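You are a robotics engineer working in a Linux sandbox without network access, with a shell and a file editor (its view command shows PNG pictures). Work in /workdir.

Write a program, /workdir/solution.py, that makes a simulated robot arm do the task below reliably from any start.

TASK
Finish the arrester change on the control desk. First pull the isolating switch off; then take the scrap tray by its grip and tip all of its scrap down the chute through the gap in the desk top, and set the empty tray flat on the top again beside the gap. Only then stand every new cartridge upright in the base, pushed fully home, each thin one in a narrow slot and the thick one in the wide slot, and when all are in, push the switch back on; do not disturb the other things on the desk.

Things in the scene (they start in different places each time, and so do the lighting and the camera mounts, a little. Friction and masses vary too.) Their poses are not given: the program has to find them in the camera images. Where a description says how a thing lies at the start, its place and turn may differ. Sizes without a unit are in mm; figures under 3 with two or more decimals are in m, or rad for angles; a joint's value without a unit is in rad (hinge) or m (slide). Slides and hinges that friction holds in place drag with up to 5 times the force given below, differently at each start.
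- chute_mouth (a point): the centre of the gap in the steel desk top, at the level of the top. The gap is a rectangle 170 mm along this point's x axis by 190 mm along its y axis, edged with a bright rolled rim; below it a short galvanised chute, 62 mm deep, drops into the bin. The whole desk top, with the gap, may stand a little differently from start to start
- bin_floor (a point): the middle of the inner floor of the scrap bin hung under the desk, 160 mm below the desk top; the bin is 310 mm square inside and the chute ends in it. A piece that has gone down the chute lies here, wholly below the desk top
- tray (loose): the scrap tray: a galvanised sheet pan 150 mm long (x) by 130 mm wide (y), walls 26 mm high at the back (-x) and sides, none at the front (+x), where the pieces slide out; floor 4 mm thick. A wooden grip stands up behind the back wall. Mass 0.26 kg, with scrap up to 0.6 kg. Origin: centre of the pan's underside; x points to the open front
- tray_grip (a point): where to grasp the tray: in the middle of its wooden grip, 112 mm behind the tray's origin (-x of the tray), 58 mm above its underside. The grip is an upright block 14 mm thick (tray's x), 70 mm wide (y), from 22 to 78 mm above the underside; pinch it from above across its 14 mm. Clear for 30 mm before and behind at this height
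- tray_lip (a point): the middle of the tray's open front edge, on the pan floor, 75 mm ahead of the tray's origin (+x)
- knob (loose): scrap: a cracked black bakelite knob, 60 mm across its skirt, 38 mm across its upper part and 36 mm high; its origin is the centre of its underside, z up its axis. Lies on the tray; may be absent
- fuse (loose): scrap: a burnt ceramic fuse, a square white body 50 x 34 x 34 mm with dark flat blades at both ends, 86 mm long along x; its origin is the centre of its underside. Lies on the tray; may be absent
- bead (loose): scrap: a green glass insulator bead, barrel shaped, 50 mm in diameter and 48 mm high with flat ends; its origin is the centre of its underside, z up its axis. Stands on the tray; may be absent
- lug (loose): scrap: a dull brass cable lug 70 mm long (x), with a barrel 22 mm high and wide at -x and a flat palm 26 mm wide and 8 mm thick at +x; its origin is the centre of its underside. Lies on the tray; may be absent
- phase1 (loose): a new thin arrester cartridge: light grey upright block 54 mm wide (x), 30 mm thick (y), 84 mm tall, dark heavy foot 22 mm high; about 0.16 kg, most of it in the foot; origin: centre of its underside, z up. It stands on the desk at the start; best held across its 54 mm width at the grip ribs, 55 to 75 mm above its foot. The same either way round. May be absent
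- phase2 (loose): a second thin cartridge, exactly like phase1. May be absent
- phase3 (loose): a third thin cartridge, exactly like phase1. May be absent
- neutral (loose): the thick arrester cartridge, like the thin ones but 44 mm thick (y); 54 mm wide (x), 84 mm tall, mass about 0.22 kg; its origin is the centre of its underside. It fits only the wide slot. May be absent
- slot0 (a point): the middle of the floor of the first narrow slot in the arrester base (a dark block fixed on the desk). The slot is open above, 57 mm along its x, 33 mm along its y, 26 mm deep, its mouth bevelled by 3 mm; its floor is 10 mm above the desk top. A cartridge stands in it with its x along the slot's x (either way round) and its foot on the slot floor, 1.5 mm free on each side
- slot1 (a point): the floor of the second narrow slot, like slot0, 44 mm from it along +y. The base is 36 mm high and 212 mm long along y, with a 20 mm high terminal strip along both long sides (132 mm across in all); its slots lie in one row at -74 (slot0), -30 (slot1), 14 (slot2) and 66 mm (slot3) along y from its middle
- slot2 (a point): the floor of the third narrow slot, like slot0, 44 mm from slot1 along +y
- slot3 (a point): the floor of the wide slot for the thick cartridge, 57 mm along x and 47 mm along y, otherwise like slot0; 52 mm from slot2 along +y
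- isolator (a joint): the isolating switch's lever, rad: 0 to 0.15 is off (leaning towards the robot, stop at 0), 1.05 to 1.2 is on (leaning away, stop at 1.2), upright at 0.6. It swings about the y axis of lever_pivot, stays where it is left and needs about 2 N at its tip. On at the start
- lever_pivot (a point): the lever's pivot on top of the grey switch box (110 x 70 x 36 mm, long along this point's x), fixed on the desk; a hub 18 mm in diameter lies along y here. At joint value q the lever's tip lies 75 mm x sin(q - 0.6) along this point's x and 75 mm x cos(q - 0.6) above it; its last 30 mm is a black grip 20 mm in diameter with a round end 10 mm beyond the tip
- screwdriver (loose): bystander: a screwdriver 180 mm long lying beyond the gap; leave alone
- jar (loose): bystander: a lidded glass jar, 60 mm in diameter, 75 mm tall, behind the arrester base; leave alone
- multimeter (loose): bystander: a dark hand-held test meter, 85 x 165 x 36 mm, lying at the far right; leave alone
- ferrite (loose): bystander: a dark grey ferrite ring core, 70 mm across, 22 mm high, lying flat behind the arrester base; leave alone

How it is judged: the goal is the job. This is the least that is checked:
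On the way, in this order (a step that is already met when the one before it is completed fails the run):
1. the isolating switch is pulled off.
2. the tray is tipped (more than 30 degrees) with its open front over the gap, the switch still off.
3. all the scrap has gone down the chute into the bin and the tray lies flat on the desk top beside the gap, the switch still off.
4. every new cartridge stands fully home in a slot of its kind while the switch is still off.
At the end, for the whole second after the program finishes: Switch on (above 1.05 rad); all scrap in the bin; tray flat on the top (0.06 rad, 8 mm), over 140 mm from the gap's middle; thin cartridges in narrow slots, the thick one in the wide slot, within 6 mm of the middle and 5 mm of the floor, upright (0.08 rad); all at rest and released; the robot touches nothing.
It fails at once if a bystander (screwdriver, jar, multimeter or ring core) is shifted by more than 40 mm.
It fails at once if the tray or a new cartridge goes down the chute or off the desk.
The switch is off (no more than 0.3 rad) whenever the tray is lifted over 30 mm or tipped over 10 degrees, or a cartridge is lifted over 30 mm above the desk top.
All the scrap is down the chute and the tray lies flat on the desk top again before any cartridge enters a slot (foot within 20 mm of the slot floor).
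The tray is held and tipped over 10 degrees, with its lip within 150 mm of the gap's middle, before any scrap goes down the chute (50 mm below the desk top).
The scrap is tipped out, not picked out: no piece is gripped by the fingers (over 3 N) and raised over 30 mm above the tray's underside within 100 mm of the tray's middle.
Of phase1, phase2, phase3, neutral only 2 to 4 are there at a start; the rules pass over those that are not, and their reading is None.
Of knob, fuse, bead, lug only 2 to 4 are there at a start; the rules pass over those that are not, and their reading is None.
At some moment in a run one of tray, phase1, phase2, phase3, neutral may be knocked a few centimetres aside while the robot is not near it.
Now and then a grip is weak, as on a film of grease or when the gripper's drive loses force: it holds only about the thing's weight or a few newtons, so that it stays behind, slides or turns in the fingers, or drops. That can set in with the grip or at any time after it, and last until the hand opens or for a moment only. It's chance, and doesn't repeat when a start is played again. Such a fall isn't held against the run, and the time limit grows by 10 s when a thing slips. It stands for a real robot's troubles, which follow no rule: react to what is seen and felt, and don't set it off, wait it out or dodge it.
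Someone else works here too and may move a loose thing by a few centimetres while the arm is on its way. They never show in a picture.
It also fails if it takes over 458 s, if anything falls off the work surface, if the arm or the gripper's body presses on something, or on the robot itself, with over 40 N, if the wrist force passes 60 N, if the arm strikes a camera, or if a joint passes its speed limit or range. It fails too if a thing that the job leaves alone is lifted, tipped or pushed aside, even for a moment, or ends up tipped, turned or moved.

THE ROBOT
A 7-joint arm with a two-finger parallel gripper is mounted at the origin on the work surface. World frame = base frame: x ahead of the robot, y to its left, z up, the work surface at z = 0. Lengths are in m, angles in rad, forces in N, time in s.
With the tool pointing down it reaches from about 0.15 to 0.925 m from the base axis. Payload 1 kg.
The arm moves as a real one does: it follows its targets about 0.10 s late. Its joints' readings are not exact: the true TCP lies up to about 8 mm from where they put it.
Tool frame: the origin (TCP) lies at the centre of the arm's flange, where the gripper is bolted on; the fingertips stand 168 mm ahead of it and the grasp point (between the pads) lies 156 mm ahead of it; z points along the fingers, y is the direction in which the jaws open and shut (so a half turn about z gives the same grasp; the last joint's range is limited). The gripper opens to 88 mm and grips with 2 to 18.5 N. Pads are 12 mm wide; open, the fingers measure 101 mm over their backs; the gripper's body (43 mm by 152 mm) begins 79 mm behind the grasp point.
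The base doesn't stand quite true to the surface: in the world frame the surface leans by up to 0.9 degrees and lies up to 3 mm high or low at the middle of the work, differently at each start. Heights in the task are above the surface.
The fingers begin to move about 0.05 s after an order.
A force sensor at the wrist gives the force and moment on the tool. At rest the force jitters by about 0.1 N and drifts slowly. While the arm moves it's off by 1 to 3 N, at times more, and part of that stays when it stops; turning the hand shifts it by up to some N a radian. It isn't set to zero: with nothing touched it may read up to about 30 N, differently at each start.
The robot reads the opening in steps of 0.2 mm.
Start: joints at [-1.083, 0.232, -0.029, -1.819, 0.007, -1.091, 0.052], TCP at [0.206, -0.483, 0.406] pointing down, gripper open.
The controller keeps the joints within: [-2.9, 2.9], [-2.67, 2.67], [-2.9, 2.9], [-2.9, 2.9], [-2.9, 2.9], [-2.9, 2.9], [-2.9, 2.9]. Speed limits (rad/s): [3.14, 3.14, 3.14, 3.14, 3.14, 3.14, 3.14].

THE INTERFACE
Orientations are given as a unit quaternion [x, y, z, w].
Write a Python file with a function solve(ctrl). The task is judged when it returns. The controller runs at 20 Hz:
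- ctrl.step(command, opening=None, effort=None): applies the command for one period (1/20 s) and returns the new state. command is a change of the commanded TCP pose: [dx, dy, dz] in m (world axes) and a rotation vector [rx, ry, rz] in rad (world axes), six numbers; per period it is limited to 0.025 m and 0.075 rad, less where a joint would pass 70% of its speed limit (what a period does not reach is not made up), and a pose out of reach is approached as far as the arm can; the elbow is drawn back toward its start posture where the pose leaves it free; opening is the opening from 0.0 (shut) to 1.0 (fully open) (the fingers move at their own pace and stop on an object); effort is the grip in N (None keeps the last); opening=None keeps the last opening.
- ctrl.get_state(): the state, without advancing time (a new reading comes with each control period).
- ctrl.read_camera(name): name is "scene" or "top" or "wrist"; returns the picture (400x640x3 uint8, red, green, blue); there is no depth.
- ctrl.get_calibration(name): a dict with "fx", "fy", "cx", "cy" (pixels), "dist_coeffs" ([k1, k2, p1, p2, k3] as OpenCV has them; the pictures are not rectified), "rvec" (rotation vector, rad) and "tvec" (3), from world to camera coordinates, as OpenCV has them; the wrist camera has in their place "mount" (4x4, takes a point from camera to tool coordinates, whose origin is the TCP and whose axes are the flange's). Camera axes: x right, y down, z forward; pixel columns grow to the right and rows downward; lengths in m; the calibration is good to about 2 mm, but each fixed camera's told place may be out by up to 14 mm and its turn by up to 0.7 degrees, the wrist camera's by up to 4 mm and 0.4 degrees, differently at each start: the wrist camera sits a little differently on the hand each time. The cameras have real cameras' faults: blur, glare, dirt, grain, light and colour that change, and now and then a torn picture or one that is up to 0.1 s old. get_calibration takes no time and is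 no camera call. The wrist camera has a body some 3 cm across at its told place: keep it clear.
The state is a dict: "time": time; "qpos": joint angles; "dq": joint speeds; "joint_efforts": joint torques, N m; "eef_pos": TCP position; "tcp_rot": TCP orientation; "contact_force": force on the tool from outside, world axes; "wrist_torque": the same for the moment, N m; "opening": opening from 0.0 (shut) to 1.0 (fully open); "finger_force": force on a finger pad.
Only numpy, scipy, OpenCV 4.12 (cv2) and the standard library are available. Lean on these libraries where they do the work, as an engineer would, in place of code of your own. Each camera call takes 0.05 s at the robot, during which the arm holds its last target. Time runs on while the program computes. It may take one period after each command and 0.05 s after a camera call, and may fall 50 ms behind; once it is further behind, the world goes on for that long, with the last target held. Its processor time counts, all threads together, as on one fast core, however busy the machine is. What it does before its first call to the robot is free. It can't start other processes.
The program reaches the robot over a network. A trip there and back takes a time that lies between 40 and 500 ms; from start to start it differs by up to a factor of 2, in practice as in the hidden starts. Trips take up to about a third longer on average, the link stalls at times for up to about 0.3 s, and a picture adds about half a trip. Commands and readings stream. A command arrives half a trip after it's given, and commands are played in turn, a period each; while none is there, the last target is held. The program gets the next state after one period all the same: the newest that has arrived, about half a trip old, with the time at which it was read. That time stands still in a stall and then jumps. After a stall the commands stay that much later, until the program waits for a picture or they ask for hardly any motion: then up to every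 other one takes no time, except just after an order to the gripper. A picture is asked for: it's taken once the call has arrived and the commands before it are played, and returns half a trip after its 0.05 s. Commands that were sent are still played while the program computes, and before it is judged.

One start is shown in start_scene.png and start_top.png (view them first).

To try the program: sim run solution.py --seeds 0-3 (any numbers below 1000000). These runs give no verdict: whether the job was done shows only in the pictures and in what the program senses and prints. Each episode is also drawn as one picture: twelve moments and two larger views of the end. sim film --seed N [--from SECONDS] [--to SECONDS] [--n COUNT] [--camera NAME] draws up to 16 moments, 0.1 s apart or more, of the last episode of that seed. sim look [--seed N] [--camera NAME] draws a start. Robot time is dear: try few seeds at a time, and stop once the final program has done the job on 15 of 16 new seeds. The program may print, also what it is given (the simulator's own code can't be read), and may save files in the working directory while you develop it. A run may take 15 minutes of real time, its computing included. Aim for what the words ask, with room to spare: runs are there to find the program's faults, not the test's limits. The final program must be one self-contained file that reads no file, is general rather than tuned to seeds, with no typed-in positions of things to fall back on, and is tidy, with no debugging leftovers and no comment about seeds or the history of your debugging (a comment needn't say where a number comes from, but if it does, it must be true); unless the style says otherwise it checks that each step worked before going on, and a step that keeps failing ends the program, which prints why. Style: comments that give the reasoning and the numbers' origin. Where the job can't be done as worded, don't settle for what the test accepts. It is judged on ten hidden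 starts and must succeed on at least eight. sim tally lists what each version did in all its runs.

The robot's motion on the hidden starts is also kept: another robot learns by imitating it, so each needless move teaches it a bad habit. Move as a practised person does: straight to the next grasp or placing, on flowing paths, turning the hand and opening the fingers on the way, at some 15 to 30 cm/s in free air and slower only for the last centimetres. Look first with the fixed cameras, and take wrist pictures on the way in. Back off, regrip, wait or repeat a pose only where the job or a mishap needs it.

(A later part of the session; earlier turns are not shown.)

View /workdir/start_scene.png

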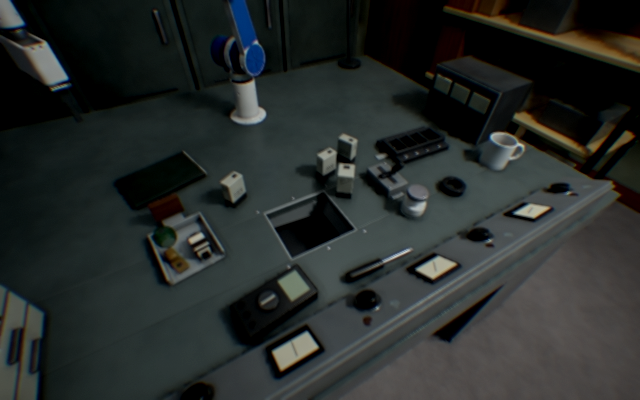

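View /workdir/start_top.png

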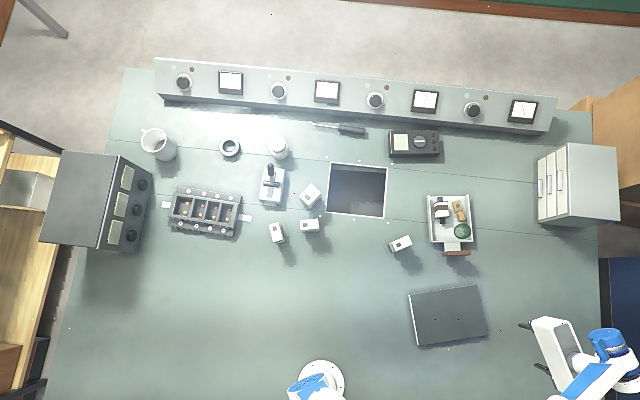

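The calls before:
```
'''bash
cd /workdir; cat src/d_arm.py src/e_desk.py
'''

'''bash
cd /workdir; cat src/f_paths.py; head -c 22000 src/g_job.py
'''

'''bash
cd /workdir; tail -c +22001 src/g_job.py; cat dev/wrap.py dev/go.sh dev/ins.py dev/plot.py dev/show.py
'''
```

```text

# -------------------------------------------------------------------------------- arm
# The hand's frame sits at the grasp point with z up along the fingers, x towards the wrist
# camera and y across the jaws. A stance is (x, y, z, yaw, pitch, roll) of that frame; its
# yaw is not wrapped, because the last joint cannot turn without end.

PERIOD = 0.05
STROKE = 88 * MM
FIRM = 18.5                           # N, the gripper's full force
FLANGE_TO_HAND = rigid(np.pi * X, 156 * MM * Z)
FREE, NEAR, CONTACT = 0.27, 0.15, 0.032         # m/s: in free air, beside things, on to things
TURN_RADIUS = 0.21                    # a turn counts as a path at this radius: 1.3 rad/s in free air
SMOOTHING = np.hanning(11)[1:-1] / 5  # 0.45 s of smoothing rounds a corner by about a centimetre
WRIST_LIMIT = 2.7                     # the last joint's 2.9 rad, less the error of wrist_angles


def stance_pose(stance):
    T = np.eye(4)
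    T[:3, :3] = Rotation.from_euler("ZYX", stance[3:]).as_matrix()
    T[:3, 3] = stance[:3]
    return T


def stance_of(T, near_yaw):
    yaw, pitch, roll = Rotation.from_matrix(T[:3, :3]).as_euler("ZYX")
    return np.r_[T[:3, 3], near_yaw + wrap(yaw - near_yaw), pitch, roll]


def upright(point, yaw):
    return np.r_[point, yaw, 0, 0]


def raised(stance, height):
    return stance + np.r_[0, 0, height, 0, 0, 0]


def wrist_angles(stance):
    """Roughly the last two joints' angles: the wrist's bend and the hand's turn. In the joint
    readings over the desk the forearm points outwards, 0.1 rad to the left and 0.65 rad down."""
    outwards = np.arctan2(stance[1], stance[0]) + 0.1
    forearm = stance_pose(stance)[:3, :3].T @ (np.cos(outwards), np.sin(outwards), -np.tan(0.65))
    level_turn = outwards - stance[3]
    return (np.arctan2(np.hypot(*forearm[:2]), -forearm[2]),
            level_turn + wrap(np.arctan2(forearm[1], forearm[0]) - level_turn))


def reachable(stance):
    """A straight wrist is singular, so it is kept bent."""
    bend, turn = wrist_angles(stance)
    return bend > 0.35 and abs(turn) < WRIST_LIMIT


def reachable_yaws(point, yaw, period=np.pi):
    """The yaws of the upright hand that give the same grasp."""
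    return [y for y in wrap(yaw, period) + period * np.arange(-2, 3) if reachable(upright(point, y))]


def finger_blocks(opening):
    return [block(0, side * (opening / MM + thick) / 2, z0, z1, wide, thick + 1)
            for side in (-1, 1) for z0, z1, wide, thick in ((-13, 32, 14, 7), (32, 79, 18, 15))]


BODY_BOX, CAMERA_BOX = block(0, 0, 79, 156, 43, 152), block(79, 11, 119, 153, 34, 34)


class Arm:
    """Streams smooth paths to the robot and takes pictures."""

    def __init__(self, ctrl):
        self.ctrl = ctrl
        self.calibration = {name: ctrl.get_calibration(name) for name in ("top", "wrist")}
        self.top_camera = inv(rigid(self.calibration["top"]["rvec"], self.calibration["top"]["tvec"]))
        self.wrist_camera = inv(FLANGE_TO_HAND) @ self.calibration["wrist"]["mount"]
        self.state = ctrl.get_state()
        self.stance = stance_of(self.hand, 0.0)     # as commanded
        self.order = {}               # the gripper order to go out with the next command

    @property
    def hand(self):
        """The hand's pose as last reported."""
        return rigid(Rotation.from_quat(self.state["tcp_rot"]).as_rotvec(), self.state["eef_pos"]) @ FLANGE_TO_HAND

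    @property
    def opening(self):
        return self.state["opening"] * STROKE

    @property
    def force(self):
        return np.array(self.state["contact_force"])

    def send(self, stance):
        old, new = (stance_pose(s) @ inv(FLANGE_TO_HAND) for s in (self.stance, stance))
        turn = Rotation.from_matrix(new[:3, :3] @ old[:3, :3].T).as_rotvec()
        self.state = self.ctrl.step(np.r_[new[:3, 3] - old[:3, 3], turn], **self.order)
        self.stance, self.order = stance, {}

    def hold(self, periods):
        for _ in range(periods):
            self.send(self.stance)

    def jaws(self, opening, effort=FIRM):
        self.order = {"opening": min(1.0, opening / STROKE), "effort": effort}

    def follow(self, path, alarm=None):
        """Runs through (stance, speed) waypoints without stopping; a third entry sets the jaws'
        opening on getting there. Brakes and returns False as soon as `alarm()` is true."""
        stances = np.array([self.stance] + [w[0] for w in path])
        legs = np.diff(stances, axis=0)
        lengths = np.maximum(np.linalg.norm(legs[:, :3], axis=1), TURN_RADIUS * np.linalg.norm(legs[:, 3:], axis=1))
        times = np.r_[0, np.cumsum(lengths / [w[1] for w in path] + 1e-6)]
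        window = len(SMOOTHING)
        ticks = np.arange(2 - window, np.ceil(times[-1] / PERIOD) + window) * PERIOD
        smooth = np.column_stack([np.convolve(np.interp(ticks, times, column), SMOOTHING, "valid") for column in stances.T])
        orders = {int(t / PERIOD) + window // 2: w[2] for t, w in zip(times[1:], path) if len(w) > 2}
        for tick, stance in enumerate(smooth):
            if tick in orders:
                self.jaws(orders[tick])
            pace = stance - self.stance
            self.send(stance)
            if alarm and alarm():
                for share in (0.6, 0.3, 0.1):
                    self.send(self.stance + share * pace)
                return False
        return True

    def catch_up(self):
        """The controller drops motion that its joints cannot make. Call with the arm at rest and free."""
        actual = stance_of(self.hand, self.stance[3])
        if np.any(np.abs(actual - self.stance) > (0.004,) * 3 + (0.02,) * 3):
            log("CATCH UP", np.round(actual - self.stance, 3))
            self.stance = actual

    def picture(self, name):
        picture = self.ctrl.read_camera(name)
        self.state = self.ctrl.get_state()
        return picture

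    def look(self, settle=3):
        """A wrist picture. The arm trails by 0.1 s and a picture may be 0.1 s old, hence the settling."""
        self.hold(settle)
        picture = cv2.medianBlur(self.picture("wrist"), 3)          # removes stuck pixels
        view = View(picture, self.calibration["wrist"], self.hand @ self.wrist_camera)
        view.blocked = [(self.hand, b) for b in finger_blocks(self.opening)]
        return view

    def look_from_top(self):
        view = View(self.picture("top"), self.calibration["top"], self.top_camera)
        # Boxes round the hand and the forearm. Shoulder height, upper arm and hand length were fitted to the readings.
        swing, lean = self.state["qpos"][:2]
        elbow = 0.23 * Z + 0.52 * (np.sin(lean) * apply(pose(yaw=swing), X) + np.cos(lean) * Z)
        forearm = apply(self.hand, 0.275 * Z) - elbow
        view.blocked = [(self.hand, block(0, 0, -12, 156, 60, 160)), (self.hand, CAMERA_BOX),
                        (self.hand, block(0, 0, 156, 340, 170, 170)),
                        (pointing(forearm, elbow), block(0, 0, 0, 460, 130, 130)), (pose(*elbow), block(0, 0, -90, 90, 200, 260))]
        return view

    def calibrate_wrist_camera(self):
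        """The camera may sit 4 mm off its told place; where it sees the open fingers tells how."""
        view, hand = self.look(0), self.hand
        view.blocked = []
        shifts = np.arange(-4, 5) * 1.5 * MM
        starts = sorted((hand @ pose(x, y) for x in shifts for y in shifts), key=lambda T: view.score(FINGERS, T, 2.5))
        match = best_of([refine(view, FINGERS, T, np.array([1, 1, 4, 3, 3, 3]) * MM, (5, 3, 2)) for T in starts[-3:]])
        log("fingers", round(match.score, 2), show(inv(match.pose) @ hand))
        if match.score > 0.72:
            self.wrist_camera = inv(match.pose) @ view.camera


# ------------------------------------------------------------------- what is on the desk

GAP_BOX = block(0, 0, 0, 0, 170, 190)
BASE_BOX = block(0, 0, 0, 36, 132, 212)
PAN_BOX, GRIP_BOX = block(0, 0, 0, 26, 150, 130), block(-112, 0, 0, 78, 14, 70)
SWITCH_BOX, LEVER_BOX = block(0, 0, 0, 36, 110, 70), block(0, 0, 0, 115, 106, 20)
METER_BOX = block(0, 0, 0, 36, 85, 165)
KNOCK = 0.09                          # about the furthest a knock moves a thing


class Bulk:
    """What a box covers of the desk and how high it reaches; `doubt` widens it."""

    def __init__(self, T, box, doubt=0.0):
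        corners = apply(T, corners_of(box))
        middle, size, turn = cv2.minAreaRect((corners[:, :2] / MM).astype(np.float32))
        self.to_local = inv(pose(*np.multiply(middle, MM), 0, np.radians(turn)))
        self.half, self.top, self.doubt = np.multiply(size, MM / 2), corners[:, 2].max(), doubt

    def distance(self, points):
        """Seen from above."""
        return np.linalg.norm(np.maximum(np.abs(apply(self.to_local, points)[..., :2]) - self.half, 0), axis=-1)


class Cartridge:
    def __init__(self, thickness, where):
        self.thickness, self.pose = thickness, where
        self.slot = None              # the slot it has been seated in
        self.doubt = 0.0              # how far it may have moved since it was last seen
        self.handled = False          # once it has been gripped it is certainly real

    @property
    def box(self):
        return block(0, 0, 0, 84, 54, self.thickness)

    @property
    def middle(self):
        return apply(self.pose, HEIGHT / 2 * Z)

    @property
    def standing(self):
        return lean_of(self.pose) < 0.12


def shows_window(view, T):
    """Shadows and corners of other things can mimic a cartridge's outline, but not its light top with a dark window."""
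    window = [(12.8 + x, y, 84) for x in (-2, 2) for y in (-2, 2)]
    plain = [(x, y, 84) for x in (-18, -10, -2) for y in (-7, 0, 7)]
    pixels = view.project(apply(T, np.array(window + plain) * MM)).astype(np.float32)
    tones = cv2.remap(view.channels[GREY], pixels[None], None, cv2.INTER_LINEAR)[0]
    return np.percentile(tones[4:], 25) - tones[:4].mean() > 0.3


def find_fallen(view, thickness, near, radius, cell, others):
    """Looks for a cartridge in any attitude, on the desk or propped on something up to 36 mm high."""
    model = FALLEN_CARTRIDGE[thickness]
    tips = [0 * X] + [sign * angle * axis for axis in (X, Y) for angle in (0.45, 1.0, np.pi / 2) for sign in (-1, 1)]
    search = Search(view, near[:2] - radius, near[:2] + radius, cell, near[2], reach=0.06)
    peaks = []
    for tip in tips:
        centred = rigid(tip) @ pose(z=-HEIGHT / 2)
        lowest = apply(centred, corners_of(block(0, 0, 0, 84, 54, thickness)))[:, 2].min()
        for lift in (0.0, 0.016, 0.034):
            attitudes = [pose(z=lift - lowest) @ turn @ centred for turn in turns(0, 2 * np.pi - 0.26, 0.27)]
            peaks += search.peaks(model, attitudes, 3, 0.02, sides=True)

    def unknown(match):
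        return all(np.linalg.norm(apply(match.pose, HEIGHT / 2 * Z) - c.middle) > 0.027 for c in others)

    peaks = sorted(filter(unknown, peaks), key=lambda p: -p.score)[:25]
    matches = [refine(view, model, p.pose, ANYHOW, (8, 6, 4, 2)) for p in peaks]
    return best_of([Match(None, 0.0), *filter(unknown, matches)])


class Desk:
    """The poses of the things, kept up to date from the pictures."""

    def __init__(self, view):
        search = Search(view, (0.3, -0.55), (0.82, 0.55), 0.004)    # the desk within easy reach
        found = []
        for name, model, attitudes in (("gap", GAP, turns(-0.08, 0.08, 0.04)), ("base", BASE, turns(-0.48, 0.48, 0.06)),
                                       ("switch", SWITCH, turns(-0.6, 0.6, 0.1)), ("tray", TRAY, turns(0, 2 * np.pi, 0.09))):
            match = best_of([refine(view, model, p.pose, FLAT, (2, 1.5)) for p in search.peaks(model, attitudes, 2, 0.05)])
            log(name, round(match.score, 2), show(match.pose))
            if match.score < 0.58:
                raise Mishap(f"the top camera does not show the {name}")
            found.append(match.pose)
        self.gap, self.base, self.switch, self.tray = found
        # The meter, to the far right of the gap, is the one bystander that the tray passes over.
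        search = Search(view, self.gap[:2, 3] + (0.05, -0.35), self.gap[:2, 3] + (0.25, -0.05), 0.004, reach=0.1)
        self.meter = search.peaks(METER, turns(-0.6, 0.6, 0.07))[0].pose
        self.strays = []              # (pose, box) of scrap that has fallen on the desk
        self.cartridges = []
        self.update_from_top(view, sure=0.62)
        if len(self.cartridges) < 2:
            raise Mishap("the top camera shows fewer than two cartridges")

    @property
    def height(self):
        return self.gap[2, 3]

    @property
    def loose(self):
        return [c for c in self.cartridges if c.slot is None]

    def shift(self, by):
        for T in [self.gap, self.base, self.switch, self.tray, self.meter] + [c.pose for c in self.cartridges]:
            T[:3, 3] += by

    def slot_pose(self, slot):
        return self.base @ pose(0, SLOT_Y[slot] * MM, SLOT_FLOOR)

    def free_slots(self, thickness):
        taken = {c.slot for c in self.cartridges}
        return [s for s in range(4) if s not in taken and (s == WIDE_SLOT) == (thickness == THICK)]

    def obstacles(self, without=None):
        """`without` is the thing in the hand: a cartridge or TRAY."""
        boxes = [(self.base, BASE_BOX), (self.switch, SWITCH_BOX), (self.switch, LEVER_BOX), (self.meter, METER_BOX)]
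        if without is not TRAY:
            boxes += [(self.tray, PAN_BOX), (self.tray, GRIP_BOX)]
        return ([Bulk(*b) for b in boxes + self.strays]
                + [Bulk(c.pose, c.box, c.doubt) for c in self.cartridges if c is not without])

    def standing_cartridges(self, view, search):
        """(thickness, match) of each cartridge that stands on the desk, best first."""
        taken = [Bulk(self.base, BASE_BOX), Bulk(self.switch, SWITCH_BOX), Bulk(self.tray, PAN_BOX), Bulk(self.gap, GAP_BOX)]
        hits = [(thickness, peak) for thickness, model in CARTRIDGE.items()
                for peak in search.peaks(model, turns(0, 2 * np.pi - 0.2, 0.21), 12, 0.02)
                if peak.score > 0.45 and min(b.distance(peak.pose[:3, 3]) for b in taken) > 0.004
                and shows_window(view, peak.pose)]
        found = []
        for thickness, peak in sorted(hits, key=lambda hit: -hit[1].score):
            if all(apart(peak.pose, other.pose) > 0.027 for _, other in found):
                found.append((thickness, peak))
        return found

    def update_from_top(self, view, held=None, sure=0.75):
        """The bystanders beyond the gap are left out: the meter's display looks much like a cartridge."""
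        search = Search(view, (0.24, -0.5), (self.gap[0, 3] + 0.08, 0.55), 0.003, self.height, reach=0.04)
        hits = [(thickness, peak) for thickness, peak in self.standing_cartridges(view, search)
                if peak.score > 0.8 or not view.hidden(apply(peak.pose, [HEIGHT * Z]))[0]]
        log("top:", *[f"[{t} {m.score:.2f} {np.round(m.pose[:2, 3] * 1e3)}]" for t, m in hits])
        self.merge([hit for hit in hits if not held or apart(hit[1].pose, held.pose) > 0.027],
                   [c for c in self.loose if c is not held], sure)

    def update_from_wrist(self, view, around):
        search = Search(view, around[:2] - 0.11, around[:2] + 0.11, 0.002, self.height, reach=0.04)
        hits = [(thickness, refine(view, CARTRIDGE[thickness], peak.pose, STANDING))
                for thickness, peak in self.standing_cartridges(view, search)]
        log("wrist:", *[f"[{t} {m.score:.2f} {show(m.pose)}]" for t, m in hits])
        self.merge(hits, self.loose, 0.72)

    def merge(self, hits, known, sure):
        """Pairs sightings with known cartridges, nearest first. A faint sighting can only
        confirm a place; one scoring `sure` can also be a knocked or an overlooked cartridge."""
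        hits, known = dict(enumerate(hits)), dict(enumerate(known))
        for distance, i, j in sorted((apart(m.pose, c.pose), i, j) for i, (_, m) in hits.items() for j, c in known.items()):
            if i in hits and j in known:
                (thickness, match), cartridge = hits[i], known[j]
                if thickness == cartridge.thickness:
                    same = match.score > (0.5 if distance < 0.015 and not cartridge.handled else sure) and distance < 0.15
                else:
                    same = match.score > sure and distance < 0.015 and not cartridge.handled
                if same:
                    cartridge.thickness, cartridge.pose, cartridge.doubt = thickness, match.pose, 0.0
                    del hits[i], known[j]
        for cartridge in known.values():
            cartridge.doubt = KNOCK
        for thickness, match in hits.values():
            if match.score > sure and sum(c.thickness == thickness for c in self.loose) < len(self.free_slots(thickness)):
                self.cartridges.append(Cartridge(thickness, match.pose))
```

```text

# ------------------------------------------------------------------------------ paths

def underside(box, pitch=0.03):
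    """Points across the bottom of a box, closer together than any obstacle is wide."""
    xs, ys = (np.linspace(a, b, int(np.ceil((b - a) / pitch)) + 1) for a, b in box.T[:2])
    return np.array([(x, y, box[0, 2]) for x in xs for y in ys])


HAND_OUTLINE = np.vstack([underside(BODY_BOX), corners_of(BODY_BOX), corners_of(CAMERA_BOX)])
OPEN_HAND = np.vstack([underside(block(0, 0, -12, 0, 12, 101)), HAND_OUTLINE])
TRAY_UNDERSIDE = np.vstack([underside(PAN_BOX), underside(block(-97, 0, 0, 0, 44, 70))])


def room_for_hand(desk, hand, opening, without):
    """The hand's least clearance from the desk and the things on it."""
    fingers = [underside(b, 0.007) for b in finger_blocks(opening)]
    points = apply(hand, np.vstack([*fingers, HAND_OUTLINE]))
    return min(points[:, 2].min() - desk.height,
               *(np.maximum(b.distance(points), points[:, 2] - b.top).min() for b in desk.obstacles(without)))


def clear_heights(desk, stances, body, without, headroom):
    """For each stance, how high the hand must be for the points `body` to clear everything."""
    offsets = np.einsum("sij,pj->spi", Rotation.from_euler("ZYX", stances[:, 3:]).as_matrix(), body)
    points = stances[:, None, :3] + offsets
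    tops = np.full(points.shape[:2], desk.height)
    for bulk in desk.obstacles(without):
        tops = np.where(bulk.distance(points) < 0.018 + bulk.doubt, np.maximum(tops, bulk.top), tops)
    return (tops - offsets[..., 2]).max(1) + headroom


def arch(heights):
    """The lowest outline without dips that stays above all the heights."""
    at = np.arange(len(heights))
    hull = cv2.convexHull(np.c_[np.r_[at, 0, at[-1]], np.r_[heights, -1, -1]].astype(np.float32), returnPoints=False)
    corners = np.union1d(hull[hull < len(at)], at[[0, -1]])
    return np.interp(at, corners, heights[corners])


def line(start, goal, bulge=0.0, pivot=(0, 0, 0)):
    """Stances that take the hand's point `pivot` straight from start to goal, or swing it `bulge` towards the robot."""
    share = np.linspace(0, 1, 25)[:, None]
    stances = start + share * (goal - start)
    offsets = Rotation.from_euler("ZYX", stances[:, 3:]).apply(np.array(pivot, float))
    stances[:, :3] += offsets[0] + share * (offsets[-1] - offsets[0]) - offsets
    middle = (start[:2] + goal[:2]) / 2
    stances[:, :2] -= 4 * share * (1 - share) * bulge * middle / np.linalg.norm(middle)
    return stances


def line_past_gap(desk, start, goal):
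    """The straightest way along which a thing that slips would not fall down the chute."""
    gap = Bulk(desk.gap, GAP_BOX)
    for bulge in np.arange(0, 0.2, 0.025):
        stances = line(start, goal, bulge)
        room = gap.distance(stances[:, :3])
        if room.min() > min(0.06, room[0] - 0.003, room[-1] - 0.003):
            break
    return stances


def route(desk, stances, body=OPEN_HAND, without=None, rise=0.0, speed=FREE, headroom=0.022):
    """A path that rises straight up, arches over what is in the way and comes down on the last stance."""
    heights = clear_heights(desk, stances, body, without, headroom)
    heights[[0, -1]] = np.maximum(heights[[0, -1]], stances[[0, -1], 2] + (rise, 0))
    arched = stances.copy()
    arched[:, 2] = arch(heights)
    upwards = min(speed, 0.18)
    return [(arched[0], upwards)] + [(s, speed) for s in arched[1:]] + [(stances[-1], upwards)]


# -------------------------------------------------------------------------------- job

def retry(step, tries, what):
    """Runs a step until it gets through without a mishap."""
    for _ in range(tries):
        try:
            return step()
        except Mishap as mishap:
            print(f"{what}: {mishap}")
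    raise Failure(f"{what} failed {tries} times")


class Work:
    """What the parts of the job share."""

    def __init__(self, arm, desk):
        self.arm, self.desk = arm, desk

    def fly(self, goal, opening, rise=0.03):
        """Takes the empty hand to the goal, setting the jaws once it is clear, and looks."""
        if np.abs(goal - self.arm.stance).max() > 0.004:
            hop = np.linalg.norm((goal - self.arm.stance)[:2]) < 0.06 and self.arm.stance[2] > goal[2] - 0.01
            first, *rest = route(self.desk, line(self.arm.stance, goal), rise=0.0 if hop else rise)
            self.arm.follow([first + (opening,), *rest])
        else:
            self.arm.jaws(opening)
        view = self.arm.look()
        self.arm.catch_up()
        return view

    def stand_aside(self):
        """Draws the arm back to the robot's right, out of the top camera's way, and looks from there."""
        goal = upright(apply(pose(yaw=-1.1), (0.42, 0, 0.24)), -1.1)
        self.arm.follow(route(self.desk, line(self.arm.stance, goal), rise=0.06))
        self.arm.hold(3)
        return self.arm.look_from_top()

    def close(self):
        """The fingers take about as long to close as a picture takes, so the top camera is consulted meanwhile."""
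        self.arm.jaws(0)
        self.arm.hold(2)
        return self.arm.look_from_top()

    def holds(self, width):
        return abs(self.arm.opening - width) < 0.004

    def weak(self, effort=FIRM):
        return self.arm.state["finger_force"] < 0.75 * effort

    def grip_alarm(self, width):
        """Allows 0.25 s for the readings to catch up with the closing fingers."""
        start = self.arm.state["time"] + 0.25
        return lambda: self.arm.state["time"] > start and (self.weak() or not self.holds(width))

    def press_alarm(self, limit):
        """A push that lasts: a short one may be the thing sliding into place."""
        rest, pushes = self.arm.force[2], []

        def alarm():
            pushes.append(self.arm.force[2] - rest)
            return pushes[-1] > 2 * limit or min(pushes[-3:]) > limit

        return alarm


NARROW = 0.05                         # opening for the lever and the tray's grip


class SwitchWork(Work):
    def __init__(self, arm, desk):
        super().__init__(arm, desk)
        self.angle = LEVER_ON
        self.registered = False       # whether the top camera has been tied to the arm yet

    def lever_angle(self, view):
        """Where on its arc the lever's round end is seen."""
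        switch = self.desk.switch

        def ball(angle):
            centre = apply(switch, lever_tip(angle))
            return pointing(view.camera[:3, 3] - centre, centre)

        likely = sorted(np.arange(LEVER_OFF - 0.04, LEVER_ON + 0.06, 0.04), key=lambda a: view.score(BALL, ball(a), 4))
        match = best_of([refine(view, BALL, ball(a), np.array([0, 0, 0, 4, 4, 2]) * MM, (5, 2)) for a in likely[-3:]])
        angles = np.arange(LEVER_OFF - 0.15, LEVER_ON + 0.15, 0.005)
        misses = np.linalg.norm(view.project(apply(switch, [lever_tip(a) for a in angles]))
                                - view.project(match.pose[None, :3, 3]), axis=1)
        log("lever", round(angles[misses.argmin()], 3), round(match.score, 2), round(misses.min(), 1))
        if match.score < 0.45 or misses.min() > 10:
            raise Mishap("the lever is not to be seen")
        return np.clip(angles[misses.argmin()], LEVER_OFF, LEVER_ON)

    def at_lever(self, angle):
        switch = self.desk.switch
        yaw = min(reachable_yaws(switch[:3, 3], yaw_of(switch)), key=lambda y: abs(y - self.arm.stance[3]))
        return upright(apply(switch, lever_tip(angle)) + MM * Z, yaw)

    def throw(self, goal):
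        """Pinches the lever's round end, which can swivel between the pads, and follows its arc."""
        arm, desk = self.arm, self.desk
        view = self.fly(raised(self.at_lever(self.angle), 0.05), NARROW, 0.03 if self.registered else 0.0)
        match = find_near(view, SWITCH, desk.switch, 0.035, 0.1, 0.002)
        log("switch", round(match.score, 2), show(match.pose), np.round((match.pose - desk.switch)[:3, 3] * 1e3, 1))
        if match.score < 0.5:
            raise Mishap("the switch box is not to be seen")
        if not self.registered:
            # The top camera's error, up to 25 mm, is much the same all over the desk.
            error = match.pose[:3, 3] - desk.switch[:3, 3]
            desk.shift(error)
            arm.top_camera[:3, 3] += error
            self.registered = True
        desk.switch = match.pose
        self.angle = self.lever_angle(view)
        if abs(self.angle - goal) < 0.1:
            return
        beyond = goal + 0.08 * np.sign(goal - self.angle)           # 6 mm more, as the arm gives way under the drag
        arc = [self.at_lever(a) for a in np.linspace(self.angle, beyond, 14)]
        arm.follow([(raised(arc[0], 0.025), NEAR), (arc[0], NEAR)])
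        arm.jaws(0)
        arm.hold(5)
        arm.follow([(s, 0.1) for s in arc[1:-1]] + [(arc[-1], 0.05)])
        arm.hold(2)
        arm.jaws(NARROW)
        self.angle = goal
        self.angle = self.lever_angle(arm.look(4))
        if abs(self.angle - goal) > 0.1:                            # the task allows 0.15 rad
            raise Mishap("the lever stopped short")


GRIP_THICKNESS = 14 * MM
TRAY_GRASP_HEIGHT = 48 * MM           # deep, so that the whole 40 mm pad bears the tray's moment
TRAY_LIFT = 0.03                      # low, so that a tray that slips does not spill
TIP_ANGLE = np.radians(52)            # steep enough for friction up to 1.25


class TrayWork(Work):
    def __init__(self, arm, desk):
        super().__init__(arm, desk)
        self.grasp = None             # the hand's pose in the tray's frame
        self.poured = False
        self.dropped = False

    def plan(self):
        """Chooses the grasp; returns the tray's heading over the gap and the hand's yaws at the grasp and there.
        Pouring to the left keeps the tray off the cartridges and is preferred; pouring away
        from the robot serves where the last joint cannot turn that far."""
        desk = self.desk
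        options = []
        for heading, side, penalty in ((np.pi / 2, -1, 0.0), (0.0, -1, 2.0), (0.0, 1, 2.0)):
            end = yaw_of(desk.gap) + heading + side * np.pi / 2
            for yaw in reachable_yaws(apply(desk.tray, GRIP_X * X), yaw_of(desk.tray) + side * np.pi / 2, 2 * np.pi):
                options.append((abs(yaw - end) + 0.3 * abs(yaw - self.arm.stance[3]) + penalty, side, heading, yaw, end))
        _, side, heading, yaw, end = min(options)
        self.grasp = pose(GRIP_X, 0, TRAY_GRASP_HEIGHT, side * np.pi / 2)
        return heading, yaw, end

    def locate(self, view, radius, turn):
        """A tray that has slipped may rest on something or hang in the gap."""
        tray = self.desk.tray
        match = find_near(view, TRAY, pose(*tray[:2, 3], self.desk.height, yaw_of(tray)), radius, turn, 0.004)
        if self.dropped and match.score < 0.75:
            search = Search(view, tray[:2, 3] - radius, tray[:2, 3] + radius, 0.004, self.desk.height, 0.15)
            yaws = turns(yaw_of(tray) - min(turn, 0.6), yaw_of(tray) + min(turn, 0.6), 0.08)
            peaks = [search.peaks(TRAY, [pose(z=z) @ yaw @ rigid((roll, pitch, 0)) for yaw in yaws])[0]
                     for pitch, roll, z in [(p, 0, z) for p in (-0.5, -0.25, 0.25, 0.5, 0.8) for z in (-0.02, 0.01, 0.04)]
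                     + [(0, r, 0.065 * abs(r)) for r in (-0.6, -0.3, 0.3, 0.6)]]
            peaks.sort(key=lambda p: -p.score)
            match = best_of([refine(view, TRAY, p.pose, ANYHOW, (10, 8, 4, 2)) for p in [match] + peaks[:6]])
        log("tray", round(match.score, 2), show(match.pose), np.round((match.pose - tray)[:3, 3] * 1e3, 1))
        return match

    def take(self):
        arm, desk = self.arm, self.desk
        heading, yaw, end = self.plan()
        hover = stance_of(desk.tray @ self.grasp @ pose(z=0.07), yaw)
        match = self.locate(self.fly(hover, NARROW), KNOCK, 0.7)
        if match.score < 0.55:
            match = self.locate(self.stand_aside(), 0.2, np.pi)
            if match.score > 0.55:
                desk.tray = match.pose
            raise Mishap("the tray is not where it was")
        desk.tray = match.pose
        at = stance_of(desk.tray @ self.grasp, yaw)
        if np.linalg.norm((stance_of(desk.tray @ self.grasp @ pose(z=0.07), yaw) - hover)[:2]) > 0.06 or not reachable(at):
            raise Mishap("the tray has been moved")
        above = [stance_of(desk.tray @ self.grasp @ pose(z=z), yaw) for z in (0.058, 0.01)]
        if not arm.follow([(above[0], NEAR), (above[1], NEAR), (at, 0.07)], self.press_alarm(10)):
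            raise Mishap("the fingers met something on the way down")
        desk.update_from_top(self.close())
        return heading, end

    def carry(self, path):
        if self.arm.follow(path, self.grip_alarm(GRIP_THICKNESS)):
            return
        arm, desk = self.arm, self.desk
        self.dropped = True
        tray = arm.hand @ inv(self.grasp)
        desk.tray = pose(*tray[:2, 3], desk.height, yaw_of(tray))
        log("TRAY ALARM", show(tray), round(arm.opening * 1e3, 1), arm.state["finger_force"])
        if arm.opening > GRIP_THICKNESS - 0.004:                    # still between the fingers
            arm.follow(self.way_down(urgent=True), self.press_alarm(8))
        arm.jaws(NARROW)
        arm.hold(5)
        raise Mishap("the grip on the tray gave way")

    def pour(self, heading, end):
        """The lip goes 40 mm past the near rim, leaving 130 mm for the pieces to fall in, and stays low."""
        arm, desk = self.arm, self.desk
        lip = desk.gap @ pose(yaw=heading) @ pose(0.04 - GAP_SIZE[int(heading > 0)] / 2, 0, 0.02)
        tipped = np.array([stance_of(lip @ rigid(tilt * Y) @ pose(-LIP_X) @ self.grasp, end)
                           for tilt in np.linspace(0, TIP_ANGLE, 14)])
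        body = apply(inv(self.grasp), TRAY_UNDERSIDE)
        tipped[:, 2] = np.maximum(tipped[:, 2], clear_heights(desk, tipped, body, TRAY, 0.018))
        # The first 12 degrees, too few for anything to slide, blend with the end of the carry.
        stances = np.vstack([line(arm.stance, tipped[0], pivot=inv(self.grasp)[:3, 3]), tipped[1:4]])
        self.carry(route(desk, stances, body, TRAY, TRAY_LIFT, 0.18, 0.018) + [(s, 0.1) for s in tipped[4:]])
        view = arm.look(4)
        self.poured = True

    def way_down(self, urgent=False):
        """The path to the nearest clear place for the tray beside the gap; in urgency, to any clear place."""
        arm, desk = self.arm, self.desk
        now = stance_pose(arm.stance) @ inv(self.grasp)
        # The strip to the right of the gap, level with its near half, is free of the desk's other things.
        spots = [apply(desk.gap, (x, y, 0))[:2] for x in np.arange(-0.15, -0.04, 0.02) for y in np.arange(-0.42, -0.2, 0.02)]
        bulks = desk.obstacles(TRAY) + [Bulk(desk.gap, GAP_BOX)]

        def cost(T):
            points = apply(T, TRAY_UNDERSIDE)
            room = min(b.distance(points).min() - b.doubt / 3 for b in bulks)
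            return apart(T, now) + 20 * max(0, (0.008 if urgent else 0.045) - room)

        desk.tray = min((pose(*spot, desk.tray[2, 3], yaw_of(now)) for spot in spots + [now[:2, 3]] * urgent), key=cost)
        down = stance_of(desk.tray @ self.grasp, arm.stance[3])
        landing = [(raised(down, 0.006), NEAR), (raised(down, -0.002), CONTACT)]
        if apart(desk.tray, now) < 0.005:
            return landing
        stances = line(arm.stance, raised(down, 0.03), pivot=inv(self.grasp)[:3, 3])
        return route(desk, stances, apply(inv(self.grasp), TRAY_UNDERSIDE), TRAY, speed=0.24) + landing

    def lies_beside_gap(self, match):
        log("down", round(match.score, 2), show(match.pose))
        return match.score > 0.45 and lean_of(match.pose) < 0.05 and apart(match.pose, self.desk.gap) > 0.17

    def empty(self):
        arm, desk = self.arm, self.desk
        heading, end = self.take()
        if not self.poured:
            self.pour(heading, end)
        else:
            self.carry([(raised(arm.stance, TRAY_LIFT), NEAR)])
        self.carry(self.way_down())
        arm.hold(1)
        arm.jaws(NARROW)
        match = refine(arm.look(), TRAY, desk.tray, np.array([0.012, 0.012, 0.01, 0.003, 0.003, 0.003]), (10, 5, 2))
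        if not self.lies_beside_gap(match):
            self.dropped = True
            raise Mishap("the tray does not lie flat beside the gap")


RIB_HEIGHT = 63 * MM                  # where the cartridges are held
SEATING_EFFORT = 14                   # N; a jammed cartridge then slides in the fingers well short of the wrist's 60 N
# Where to aim, in mm from the slot's middle, at each try. Under load the arm drifts outwards:
# a foot that lands on the rim nearer the robot slides in, one on the far rim jams.
AIMS = ((-1.3, -1.0), (-1.3, -1.0), (-2.3, -2.0), (0.0, 0.0), (-2.3, 0.2), (0.2, -2.0))


class CartridgeWork(Work):
    def slot_for(self, cartridge):
        """The free slot furthest to the left, so that later cartridges need not pass over this one."""
        return self.desk.free_slots(cartridge.thickness)[-1]

    def yaw_at_slot(self, cartridge, yaw):
        """(cost, yaw): little turning from `yaw`, and the camera rather over the middle of the base."""
        slot = self.slot_for(cartridge)
        return min((abs(end - yaw) + 15 * np.sin(end) * SLOT_Y[slot] * MM, end)
                   for end in reachable_yaws(self.desk.slot_pose(slot)[:3, 3], yaw_of(self.desk.base) + np.pi / 2))

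    def hover(self, cartridge):
        """Above the cartridge with the fingertips 26 mm clear of its top, or higher for a wider view."""
        middle = cartridge.middle
        if cartridge.handled or not cartridge.standing:
            return upright(np.r_[middle[:2], self.desk.height + 0.165], np.clip(self.arm.stance[3], -1.5, 1.5))
        yaw = min(reachable_yaws(middle, yaw_of(cartridge.pose) + np.pi / 2),
                  key=lambda y: abs(y - self.arm.stance[3]) + self.yaw_at_slot(cartridge, y)[0])
        return upright(middle + 0.08 * Z, yaw)

    def rib_grasp(self, cartridge):
        """(stance, opening) for the grasp across the width, or None if a neighbour is in the fingers' way."""
        if not cartridge.standing:
            return None
        yaw = min(reachable_yaws(cartridge.middle, yaw_of(cartridge.pose) + np.pi / 2),
                  key=lambda y: 2 * abs(y - self.arm.stance[3]) + self.yaw_at_slot(cartridge, y)[0])
        for aside, opening in itertools.product((0, 0.006, -0.006), (0.074, 0.066, 0.061)):
            stance = upright(apply(cartridge.pose, (0, aside, RIB_HEIGHT)), yaw)
            if room_for_hand(self.desk, stance_pose(stance), opening, cartridge) > 0.002:
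                return stance, opening
        return None

    def next_cartridge(self):
        """The nearest, but one that has fallen first and one that is hemmed in last."""
        return min(self.desk.loose, key=lambda c: np.linalg.norm(c.middle[:2] - self.arm.stance[:2])
                   + (-1 if c.handled else self.rib_grasp(c) is None))

    def seat_next(self):
        cartridge = self.next_cartridge()
        self.find(cartridge)
        if cartridge.slot is not None or cartridge not in self.desk.cartridges:
            return
        grasp = self.rib_grasp(cartridge)
        if grasp is None:
            self.stand_clear(cartridge)
            raise Mishap("a cartridge had to be stood up in the clear first")
        held = self.pick(cartridge, *grasp)
        self.insert(cartridge, self.bring_to_slot(cartridge, held))

    def find(self, cartridge):
        """Hovers over the cartridge and measures it."""
        desk = self.desk
        view = self.fly(self.hover(cartridge), STROKE, 0.04)
        view.blocked += [(c.pose, c.box) for c in desk.cartridges if c.slot is not None]
        desk.update_from_wrist(view, cartridge.middle)
        if cartridge.doubt and not self.find_anyhow(view, cartridge, 0.11, 0.003, 0.62):
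            view = self.stand_aside()
            desk.update_from_top(view)
            if cartridge.doubt and not self.find_anyhow(view, cartridge, 0.2, 0.003, 0.55):
                if cartridge.handled:
                    raise Mishap("a cartridge that slipped is not to be seen")
                desk.cartridges.remove(cartridge)                   # neither camera bears out the first sighting
                return
            raise Mishap("a cartridge is not where it was")
        for slot in desk.free_slots(cartridge.thickness):
            if self.is_home(cartridge.pose, slot):                  # it fell straight in
                cartridge.slot = slot
        if np.linalg.norm(cartridge.middle[:2] - self.arm.stance[:2]) > 0.09:
            raise Mishap("a cartridge has been moved")

    def find_anyhow(self, view, cartridge, radius, cell, least):
        others = [c for c in self.desk.cartridges if c is not cartridge]
        match = find_fallen(view, cartridge.thickness, np.r_[cartridge.middle[:2], self.desk.height], radius, cell, others)
        log("anyhow", round(match.score, 2), show(match.pose) if match.score else "")
        if match.score > least:
            cartridge.pose, cartridge.doubt = match.pose, 0.0
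        return match.score > least

    def is_home(self, T, slot):
        off = inv(self.desk.slot_pose(slot)) @ T
        return np.linalg.norm(off[:2, 3]) < 0.005 and off[2, 3] < 0.004 and lean_of(off) < 0.06

    def pick(self, cartridge, stance, opening):
        """Comes in along the fingers and grips; returns the cartridge's pose in the hand."""
        arm = self.arm
        hand = stance_pose(stance)
        before = stance_of(hand @ pose(z=0.05), stance[3])
        near = np.linalg.norm((before - arm.stance)[:2]) < 0.02 and np.abs(before - arm.stance)[3:].max() < 0.2
        path = [(before, NEAR)] if near else route(self.desk, line(arm.stance, before), without=cartridge, speed=0.2, headroom=0.01)
        arm.jaws(opening)
        if not arm.follow(path + [(stance, NEAR)], self.press_alarm(10)):
            arm.follow([(before, NEAR)])
            raise Mishap("the fingers met something on the way down")
        self.desk.update_from_top(self.close(), cartridge)
        cartridge.handled = True
        return inv(hand) @ cartridge.pose

    def in_hand(self, view, cartridge, held):
        """The cartridge's pose in the hand. Flat pads leave it free only to slide and to swing."""
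        hand, model = self.arm.hand, CARTRIDGE[cartridge.thickness]
        match = refine(view, model, hand @ held, np.array([0.012, 0.004, 0.005, 0.002, 0.002, 0.003]))
        if match.score < 0.72:
            starts = [hand @ rigid(swing * Y) @ pose(x, 0, z) @ pose(0, held[1, 3], -RIB_HEIGHT, yaw_of(held))
                      for swing in np.arange(-6, 7) * 0.1 for x in np.arange(-3, 4) * 0.003 for z in np.arange(-7, 8) * 0.004]
            starts.sort(key=lambda T: view.score(model, T, 4))
            other = best_of([refine(view, model, T, np.array([0.08, 0.004, 0.005, 0.002, 0.004, 0.005])) for T in starts[-8:]])
            log("shifted?", round(match.score, 2), round(other.score, 2), show(inv(hand) @ other.pose))
            if other.score > match.score + 0.1:
                match = other
        log("held", round(match.score, 2), show(inv(hand) @ match.pose), round(self.arm.opening * 1e3, 1))
        cartridge.pose = match.pose
        return inv(hand) @ match.pose

    def check_still_held(self, cartridge, width=WIDTH):
        if not self.holds(width):
            # The readings are late and the hand was moving, so this is only where to start looking.
            cartridge.pose = pose(*self.arm.hand[:2, 3], self.desk.height)
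            cartridge.doubt = KNOCK
            self.arm.jaws(STROKE)
            raise Mishap("a cartridge slipped out of the fingers")

    def bring_to_slot(self, cartridge, held):
        """Stops with the foot 22 mm above the base, where one picture shows both the foot and the slot."""
        arm, desk = self.arm, self.desk
        while True:
            goal = upright(desk.slot_pose(self.slot_for(cartridge))[:3, 3] + (0.048 - held[2, 3]) * Z,
                           self.yaw_at_slot(cartridge, arm.stance[3])[1])
            rise = max(0.0, 0.04 - (cartridge.pose[2, 3] - desk.height), 0.04 * (Bulk(desk.base, BASE_BOX).distance(cartridge.middle) == 0))
            path = route(desk, line_past_gap(desk, arm.stance, goal), apply(held, underside(cartridge.box)), cartridge, rise)
            if arm.follow(path, self.grip_alarm(WIDTH)):
                return held
            log("CARTRIDGE ALARM", show(arm.hand), round(arm.opening * 1e3, 1), arm.state["finger_force"])
            self.check_still_held(cartridge)
            view = arm.look(2)
            self.check_still_held(cartridge)
            held = self.in_hand(view, cartridge, held)
            if self.weak():
                self.put_down(cartridge, held)
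                raise Mishap("the grip on a cartridge went weak")

    def insert(self, cartridge, held):
        arm, desk = self.arm, self.desk
        slot = self.slot_for(cartridge)
        for aim in AIMS:
            view = arm.look()
            self.check_still_held(cartridge)
            arm.catch_up()
            held = self.in_hand(view, cartridge, held)
            view.blocked += [(c.pose, c.box + np.outer((-1, 1), (MM, MM, MM))) for c in desk.cartridges]
            match = find_near(view, BASE, desk.base, 0.02, 0.04, 0.002, np.array([0.006, 0.006, 0.03,
```

```text
 0.01, 0.01, 0.004]))
            log("base", round(match.score, 2), show(match.pose), np.round((match.pose - desk.base)[:3, 3] * 1e3, 1))
            if match.score < 0.45:
                continue
            desk.base = match.pose
            half_turns = round((yaw_of(cartridge.pose) - yaw_of(desk.base)) / np.pi)
            home = desk.slot_pose(slot) @ pose(*np.multiply(aim, MM), 0, half_turns * np.pi)
            at = stance_of(home @ inv(held), arm.stance[3])
            # Slow across the rim, 26 mm up, until the late force readings have had their say; then 2 mm past the floor.
            arm.jaws(0, SEATING_EFFORT)
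            pressed = self.press_alarm(10)
            rest = arm.force
            arm.follow([(raised(at, 0.037), 0.08), (raised(at, 0.03), 0.06), (raised(at, 0.015), CONTACT),
                        (raised(at, 0.004), 0.055), (raised(at, -0.002), CONTACT)], pressed)
            view = arm.look(1)
            self.check_still_held(cartridge)
            view.blocked += [(desk.base, b) for b in BASE.blocks] + [(c.pose, c.box) for c in desk.cartridges if c.slot is not None]
            match = refine(view, CARTRIDGE[cartridge.thickness], arm.hand @ held, np.array([0.01, 0.004, 0.005, 0.002, 0.002, 0.003]))
            log("seated", round(match.score, 2), show(inv(desk.slot_pose(slot)) @ match.pose), np.round(arm.force - rest, 1), np.round(np.degrees(at[4:]), 1))
            if match.score > 0.5 and self.is_home(match.pose, slot):
                cartridge.pose, cartridge.slot = desk.slot_pose(slot), slot
                arm.jaws(0.074)
                arm.hold(2)
                return
            print("seating: the cartridge caught on the slot's rim")
            arm.jaws(0)
            arm.follow([(raised(at, 0.052), 0.1)])
        raise Failure("a cartridge does not go into its slot")

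    def clear_spots(self, cartridge):
        """Places on the robot's side of the gap with room all round, nearest first."""
        desk = self.desk
        spots = np.array([apply(desk.gap, (x, y, 0)) for x in np.arange(-0.28, -0.15, 0.03) for y in np.arange(-0.06, 0.4, 0.03)])
        room = np.min([b.distance(spots) for b in desk.obstacles(cartridge) + [Bulk(desk.gap, GAP_BOX)]], axis=0)
        return spots[np.argsort(np.linalg.norm(spots - cartridge.middle, axis=1) + 10 * np.maximum(0, 0.07 - room))]

    def put_down(self, cartridge, held):
        """Stands the held cartridge on the desk, straight below if there is room, and lets go."""
        arm, desk = self.arm, self.desk
        below = pose(*cartridge.pose[:2, 3], desk.height, yaw_of(cartridge.pose))
        edge = apply(below, underside(cartridge.box, 0.01))
        if cartridge.standing and min(b.distance(edge).min() for b in desk.obstacles(cartridge) + [Bulk(desk.gap, GAP_BOX)]) > 0.002:
            down = stance_of(below @ inv(held), arm.stance[3])
            self.land(cartridge, held, [], down if down[2] < arm.stance[2] else arm.stance)
        else:
            plan = self.landing(cartridge, held, arm.stance)
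            if plan is None:
                raise Failure("there is no room to put a cartridge down")
            self.land(cartridge, held, self.way_to(cartridge, held, plan[1]), plan[1])

    def landing(self, cartridge, held, start):
        """(cost, stance) for standing the cartridge, held like this, in the clear; None if that is out of reach."""
        width = abs(held[1, 0]) * WIDTH + abs(held[1, 1]) * cartridge.thickness * MM
        for spot in self.clear_spots(cartridge)[:12]:
            stances = [stance_of(pose(*spot, yaw) @ inv(held), start[3]) for yaw in np.arange(12) * np.pi / 6]
            for down in sorted(stances, key=lambda s: np.linalg.norm((s - start)[3:])):
                if (all(map(reachable, line(start, down)[::4]))
                        and room_for_hand(self.desk, stance_pose(down), width + 0.02, cartridge) > 0.012):
                    return np.linalg.norm((down - start)[3:]), down
        return None

    def way_to(self, cartridge, held, down):
        body = np.vstack([apply(held, corners_of(cartridge.box)), HAND_OUTLINE])
        return route(self.desk, line_past_gap(self.desk, self.arm.stance, raised(down, 0.03)), body, cartridge, 0.02, 0.15)

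    def land(self, cartridge, held, path, down):
        arm = self.arm
        width = arm.opening
        if arm.stance[2] > down[2] + 0.008 or path:
            path = path + [(raised(down, 0.008), 0.1)]
        arm.follow(path + [(down, CONTACT)], lambda: not self.holds(width))
        self.check_still_held(cartridge, width)
        cartridge.pose = stance_pose(down) @ held
        arm.hold(2)
        arm.jaws(width + 0.02)
        arm.hold(5)
        arm.follow([(stance_of(stance_pose(down) @ pose(z=0.06), down[3]), NEAR)])

    def stand_clear(self, cartridge):
        """Takes a fallen or hemmed-in cartridge any way it can be had and stands it in the clear.
        The hand shares the righting turn between the grasp and the release."""
        arm, desk = self.arm, self.desk
        options = []
        for quarter, slant, height in itertools.product(range(4), np.arange(-7, 8) * 0.16, (0.066, 0.052)):
            width = cartridge.thickness * MM if quarter % 2 == 0 else WIDTH
            hand = cartridge.pose @ pose(z=height, yaw=quarter * np.pi / 2) @ rigid(slant * Y)
            hand[2, 3] = max(hand[2, 3], desk.height + 0.02)        # keeps the fingertips off the desk
            stance = stance_of(hand, np.arctan2(hand[1, 3], hand[0, 3]))
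            if lean_of(hand) < 0.9 and reachable(stance):
                for opening in (width + 0.02, width + 0.011):
                    if room_for_hand(desk, hand, opening, cartridge) > 0.002:
                        options.append((lean_of(hand) ** 2 + slant ** 2 + 0.1 * abs(stance[3] - arm.stance[3]) - 10 * (opening - width), stance, opening, width))
                        break
        for _, stance, opening, width in sorted(options, key=lambda o: o[0]):
            plan = self.landing(cartridge, inv(stance_pose(stance)) @ cartridge.pose, stance)
            if plan:
                log("stand clear", np.round(stance, 2), np.round(plan[1], 2), opening)
                held = self.pick(cartridge, stance, opening)
                arm.follow([(raised(stance_of(stance_pose(stance) @ pose(z=0.02), stance[3]), 0.015), 0.08)])
                self.check_still_held(cartridge, width)
                self.land(cartridge, held, self.way_to(cartridge, held, plan[1]), plan[1])
                return
        raise Mishap("the fingers cannot get at a cartridge")


def do_job(ctrl):
    arm = Arm(ctrl)
    desk = retry(lambda: Desk(arm.look_from_top()), 4, "survey")
    arm.calibrate_wrist_camera()
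    switch, tray, cartridges = SwitchWork(arm, desk), TrayWork(arm, desk), CartridgeWork(arm, desk)
    retry(lambda: switch.throw(LEVER_OFF), 5, "switching off")
    retry(tray.empty, 7, "emptying the tray")
    while desk.loose:
        retry(cartridges.seat_next, 8, "seating")
    retry(lambda: switch.throw(LEVER_ON), 5, "switching on")
    arm.follow([(raised(arm.stance, 0.05), NEAR)])


def solve(ctrl):
    try:
        do_job(ctrl)
        print("Done.")
    except Failure as failure:
        print("Stopped:", failure)

# ---- development wrapper
import pickle, time as _time, traceback
_REC={'steps':[],'pics':[],'log':[]}
_NOW=[0.0]
def log(*a):
    s=f'{_NOW[0]:5.1f} #{len(_REC["pics"])-1} '+' '.join(str(x) for x in a); print(s); _REC['log'].append(s)
def show(T): return f'{np.round(T[:3,3]*1e3,1)} {np.round(Rotation.from_matrix(T[:3,:3]).as_euler("ZYX",degrees=True),1)}'
class _Ctrl:
    def __init__(s,c): s.c=c
    def get_calibration(s,n): return s.c.get_calibration(n)
    def get_state(s): return s.c.get_state()
    def step(s,cmd,opening=None,effort=None):
        st=s.c.step(cmd,opening,effort); _NOW[0]=st['time']; _REC['steps'].append((np.array(cmd),opening,effort,st)); return st
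    def read_camera(s,n):
        im=s.c.read_camera(n); st=s.c.get_state(); _NOW[0]=st['time']; _REC['pics'].append((n,im,st,len(_REC['steps']))); return im
_solve=solve
def solve(ctrl):
    np.set_printoptions(suppress=True,linewidth=200,legacy='1.25')
    _REC['cal']={n:ctrl.get_calibration(n) for n in ('scene','top','wrist')}
    try: _solve(_Ctrl(ctrl))
    except Exception: print(traceback.format_exc())
    _REC['end']={n:ctrl.read_camera(n) for n in ('top',)}
    key='%d'%(_time.time()*1e6); pickle.dump(_REC,open('/workdir/data/run_%s.pkl'%key,'wb')); print('KEY',key)
cd /workdir; sh dev/mk.sh; cat solution.py $2 dev/wrap.py > dev/try.py
sim run dev/try.py --seeds $1 > dev/last.log; cat dev/last.log >> dev/all.log
python3 - <<'P'
import re,os
t=open('/workdir/dev/last.log').read()
for blk in re.split(r'(?m)^(?=seed \d+:)',t):
    m=re.match(r'seed (\d+):.*?KEY (\d+)',blk,re.S)
    if m: os.rename(f'/workdir/data/run_{m[2]}.pkl',f'/workdir/data/r{m[1]}.pkl')
P
cat dev/last.log
from off import *
import re
s=sys.argv[1]; r=run(s)
for i in map(int,sys.argv[2:]):
    L=[l for l in r['log'] if f' #{i} ' in l]; num=lambda l:[float(x) for x in re.findall(r'-?\d+\.\d*',l[l.index('['):])]
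    h=P(*num([l for l in L if ' held ' in l][0])[:6]); b=P(*num([l for l in L if ' base ' in l][0])[:6])
    k0=r['pics'][i][3]; k1=r['pics'][i+1][3]; f0=r['pics'][i][2]['contact_force']; m0=r['pics'][i][2]['wrist_torque']; last=-1
    print('--',i,L)
    for st in [r['pics'][i][2]]+[x[3] for x in r['steps'][k0:k1]]+[r['pics'][i+1][2]]:
        H=rigid(Rotation.from_quat(st['tcp_rot']).as_rotvec(),st['eef_pos'])@FLANGE_TO_HAND; p=(inv(b)@H@h)[:3,3]*1e3
        p[1]-=min(SLOT_Y,key=lambda y:abs(y-p[1])); p[2]-=10
        if st['time']-last>0.09 and (p[2]<33 or last<0): print(f"{st['time']:.2f}",p.round(1),(st['contact_force']-f0).round(1),((st['wrist_torque']-m0)*100).round(0),round(st['finger_force'],1)); last=st['time']
import sys; sys.path.insert(0,'/workdir/dev')
from util import *
from scipy.spatial.transform import Rotation as Ro
np.set_printoptions(precision=1,suppress=True,linewidth=200)
r=pickle.load(open(f'/workdir/data/r{sys.argv[1]}.pkl','rb')); a,b=float(sys.argv[2]),float(sys.argv[3]); k=int(sys.argv[4]) if len(sys.argv)>4 else 2
f0=r['steps'][0][3]['contact_force']; m0=r['steps'][0][3]['wrist_torque']
for i,(c,o,e,s) in enumerate(r['steps']):
    if a<=s['time']<=b and (i%k==0 or o is not None):
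        R=Ro.from_quat(s['tcp_rot']); g=s['eef_pos']+R.apply([0,0,.156])
        print(f"{s['time']:.2f}",g*1e3,(R*Ro.from_euler('x',np.pi)).as_euler('ZYX',degrees=True),'F',s['contact_force']-f0,'M',(s['wrist_torque']-m0)*100,f"op {s['opening']*88:.1f} ff {s['finger_force']:.1f}",'' if o is None else f'ORDER {o:.2f}')
import sys; sys.path.insert(0,'/workdir/dev')
from util import *
r=pickle.load(open(f'/workdir/data/r{sys.argv[1]}.pkl','rb'))
idx=[int(a) for a in sys.argv[2:]] or range(len(r['pics']))
ims=[]
for i in idx:
    n,im,st,k=r['pics'][i]; im=im.copy(); cv2.putText(im,f'#{i} {st["time"]:.1f}',(5,25),0,0.8,(255,0,0),2); ims.append(im)
if len(sys.argv)==2: ims.append(r['end']['top'])
t=tile(ims,4 if len(ims)>9 else 3 if len(ims)>4 else 2)
if t.shape[1]>2000: t=cv2.resize(t,None,fx=0.75,fy=0.75,interpolation=cv2.INTER_AREA)
save('a',t)
```

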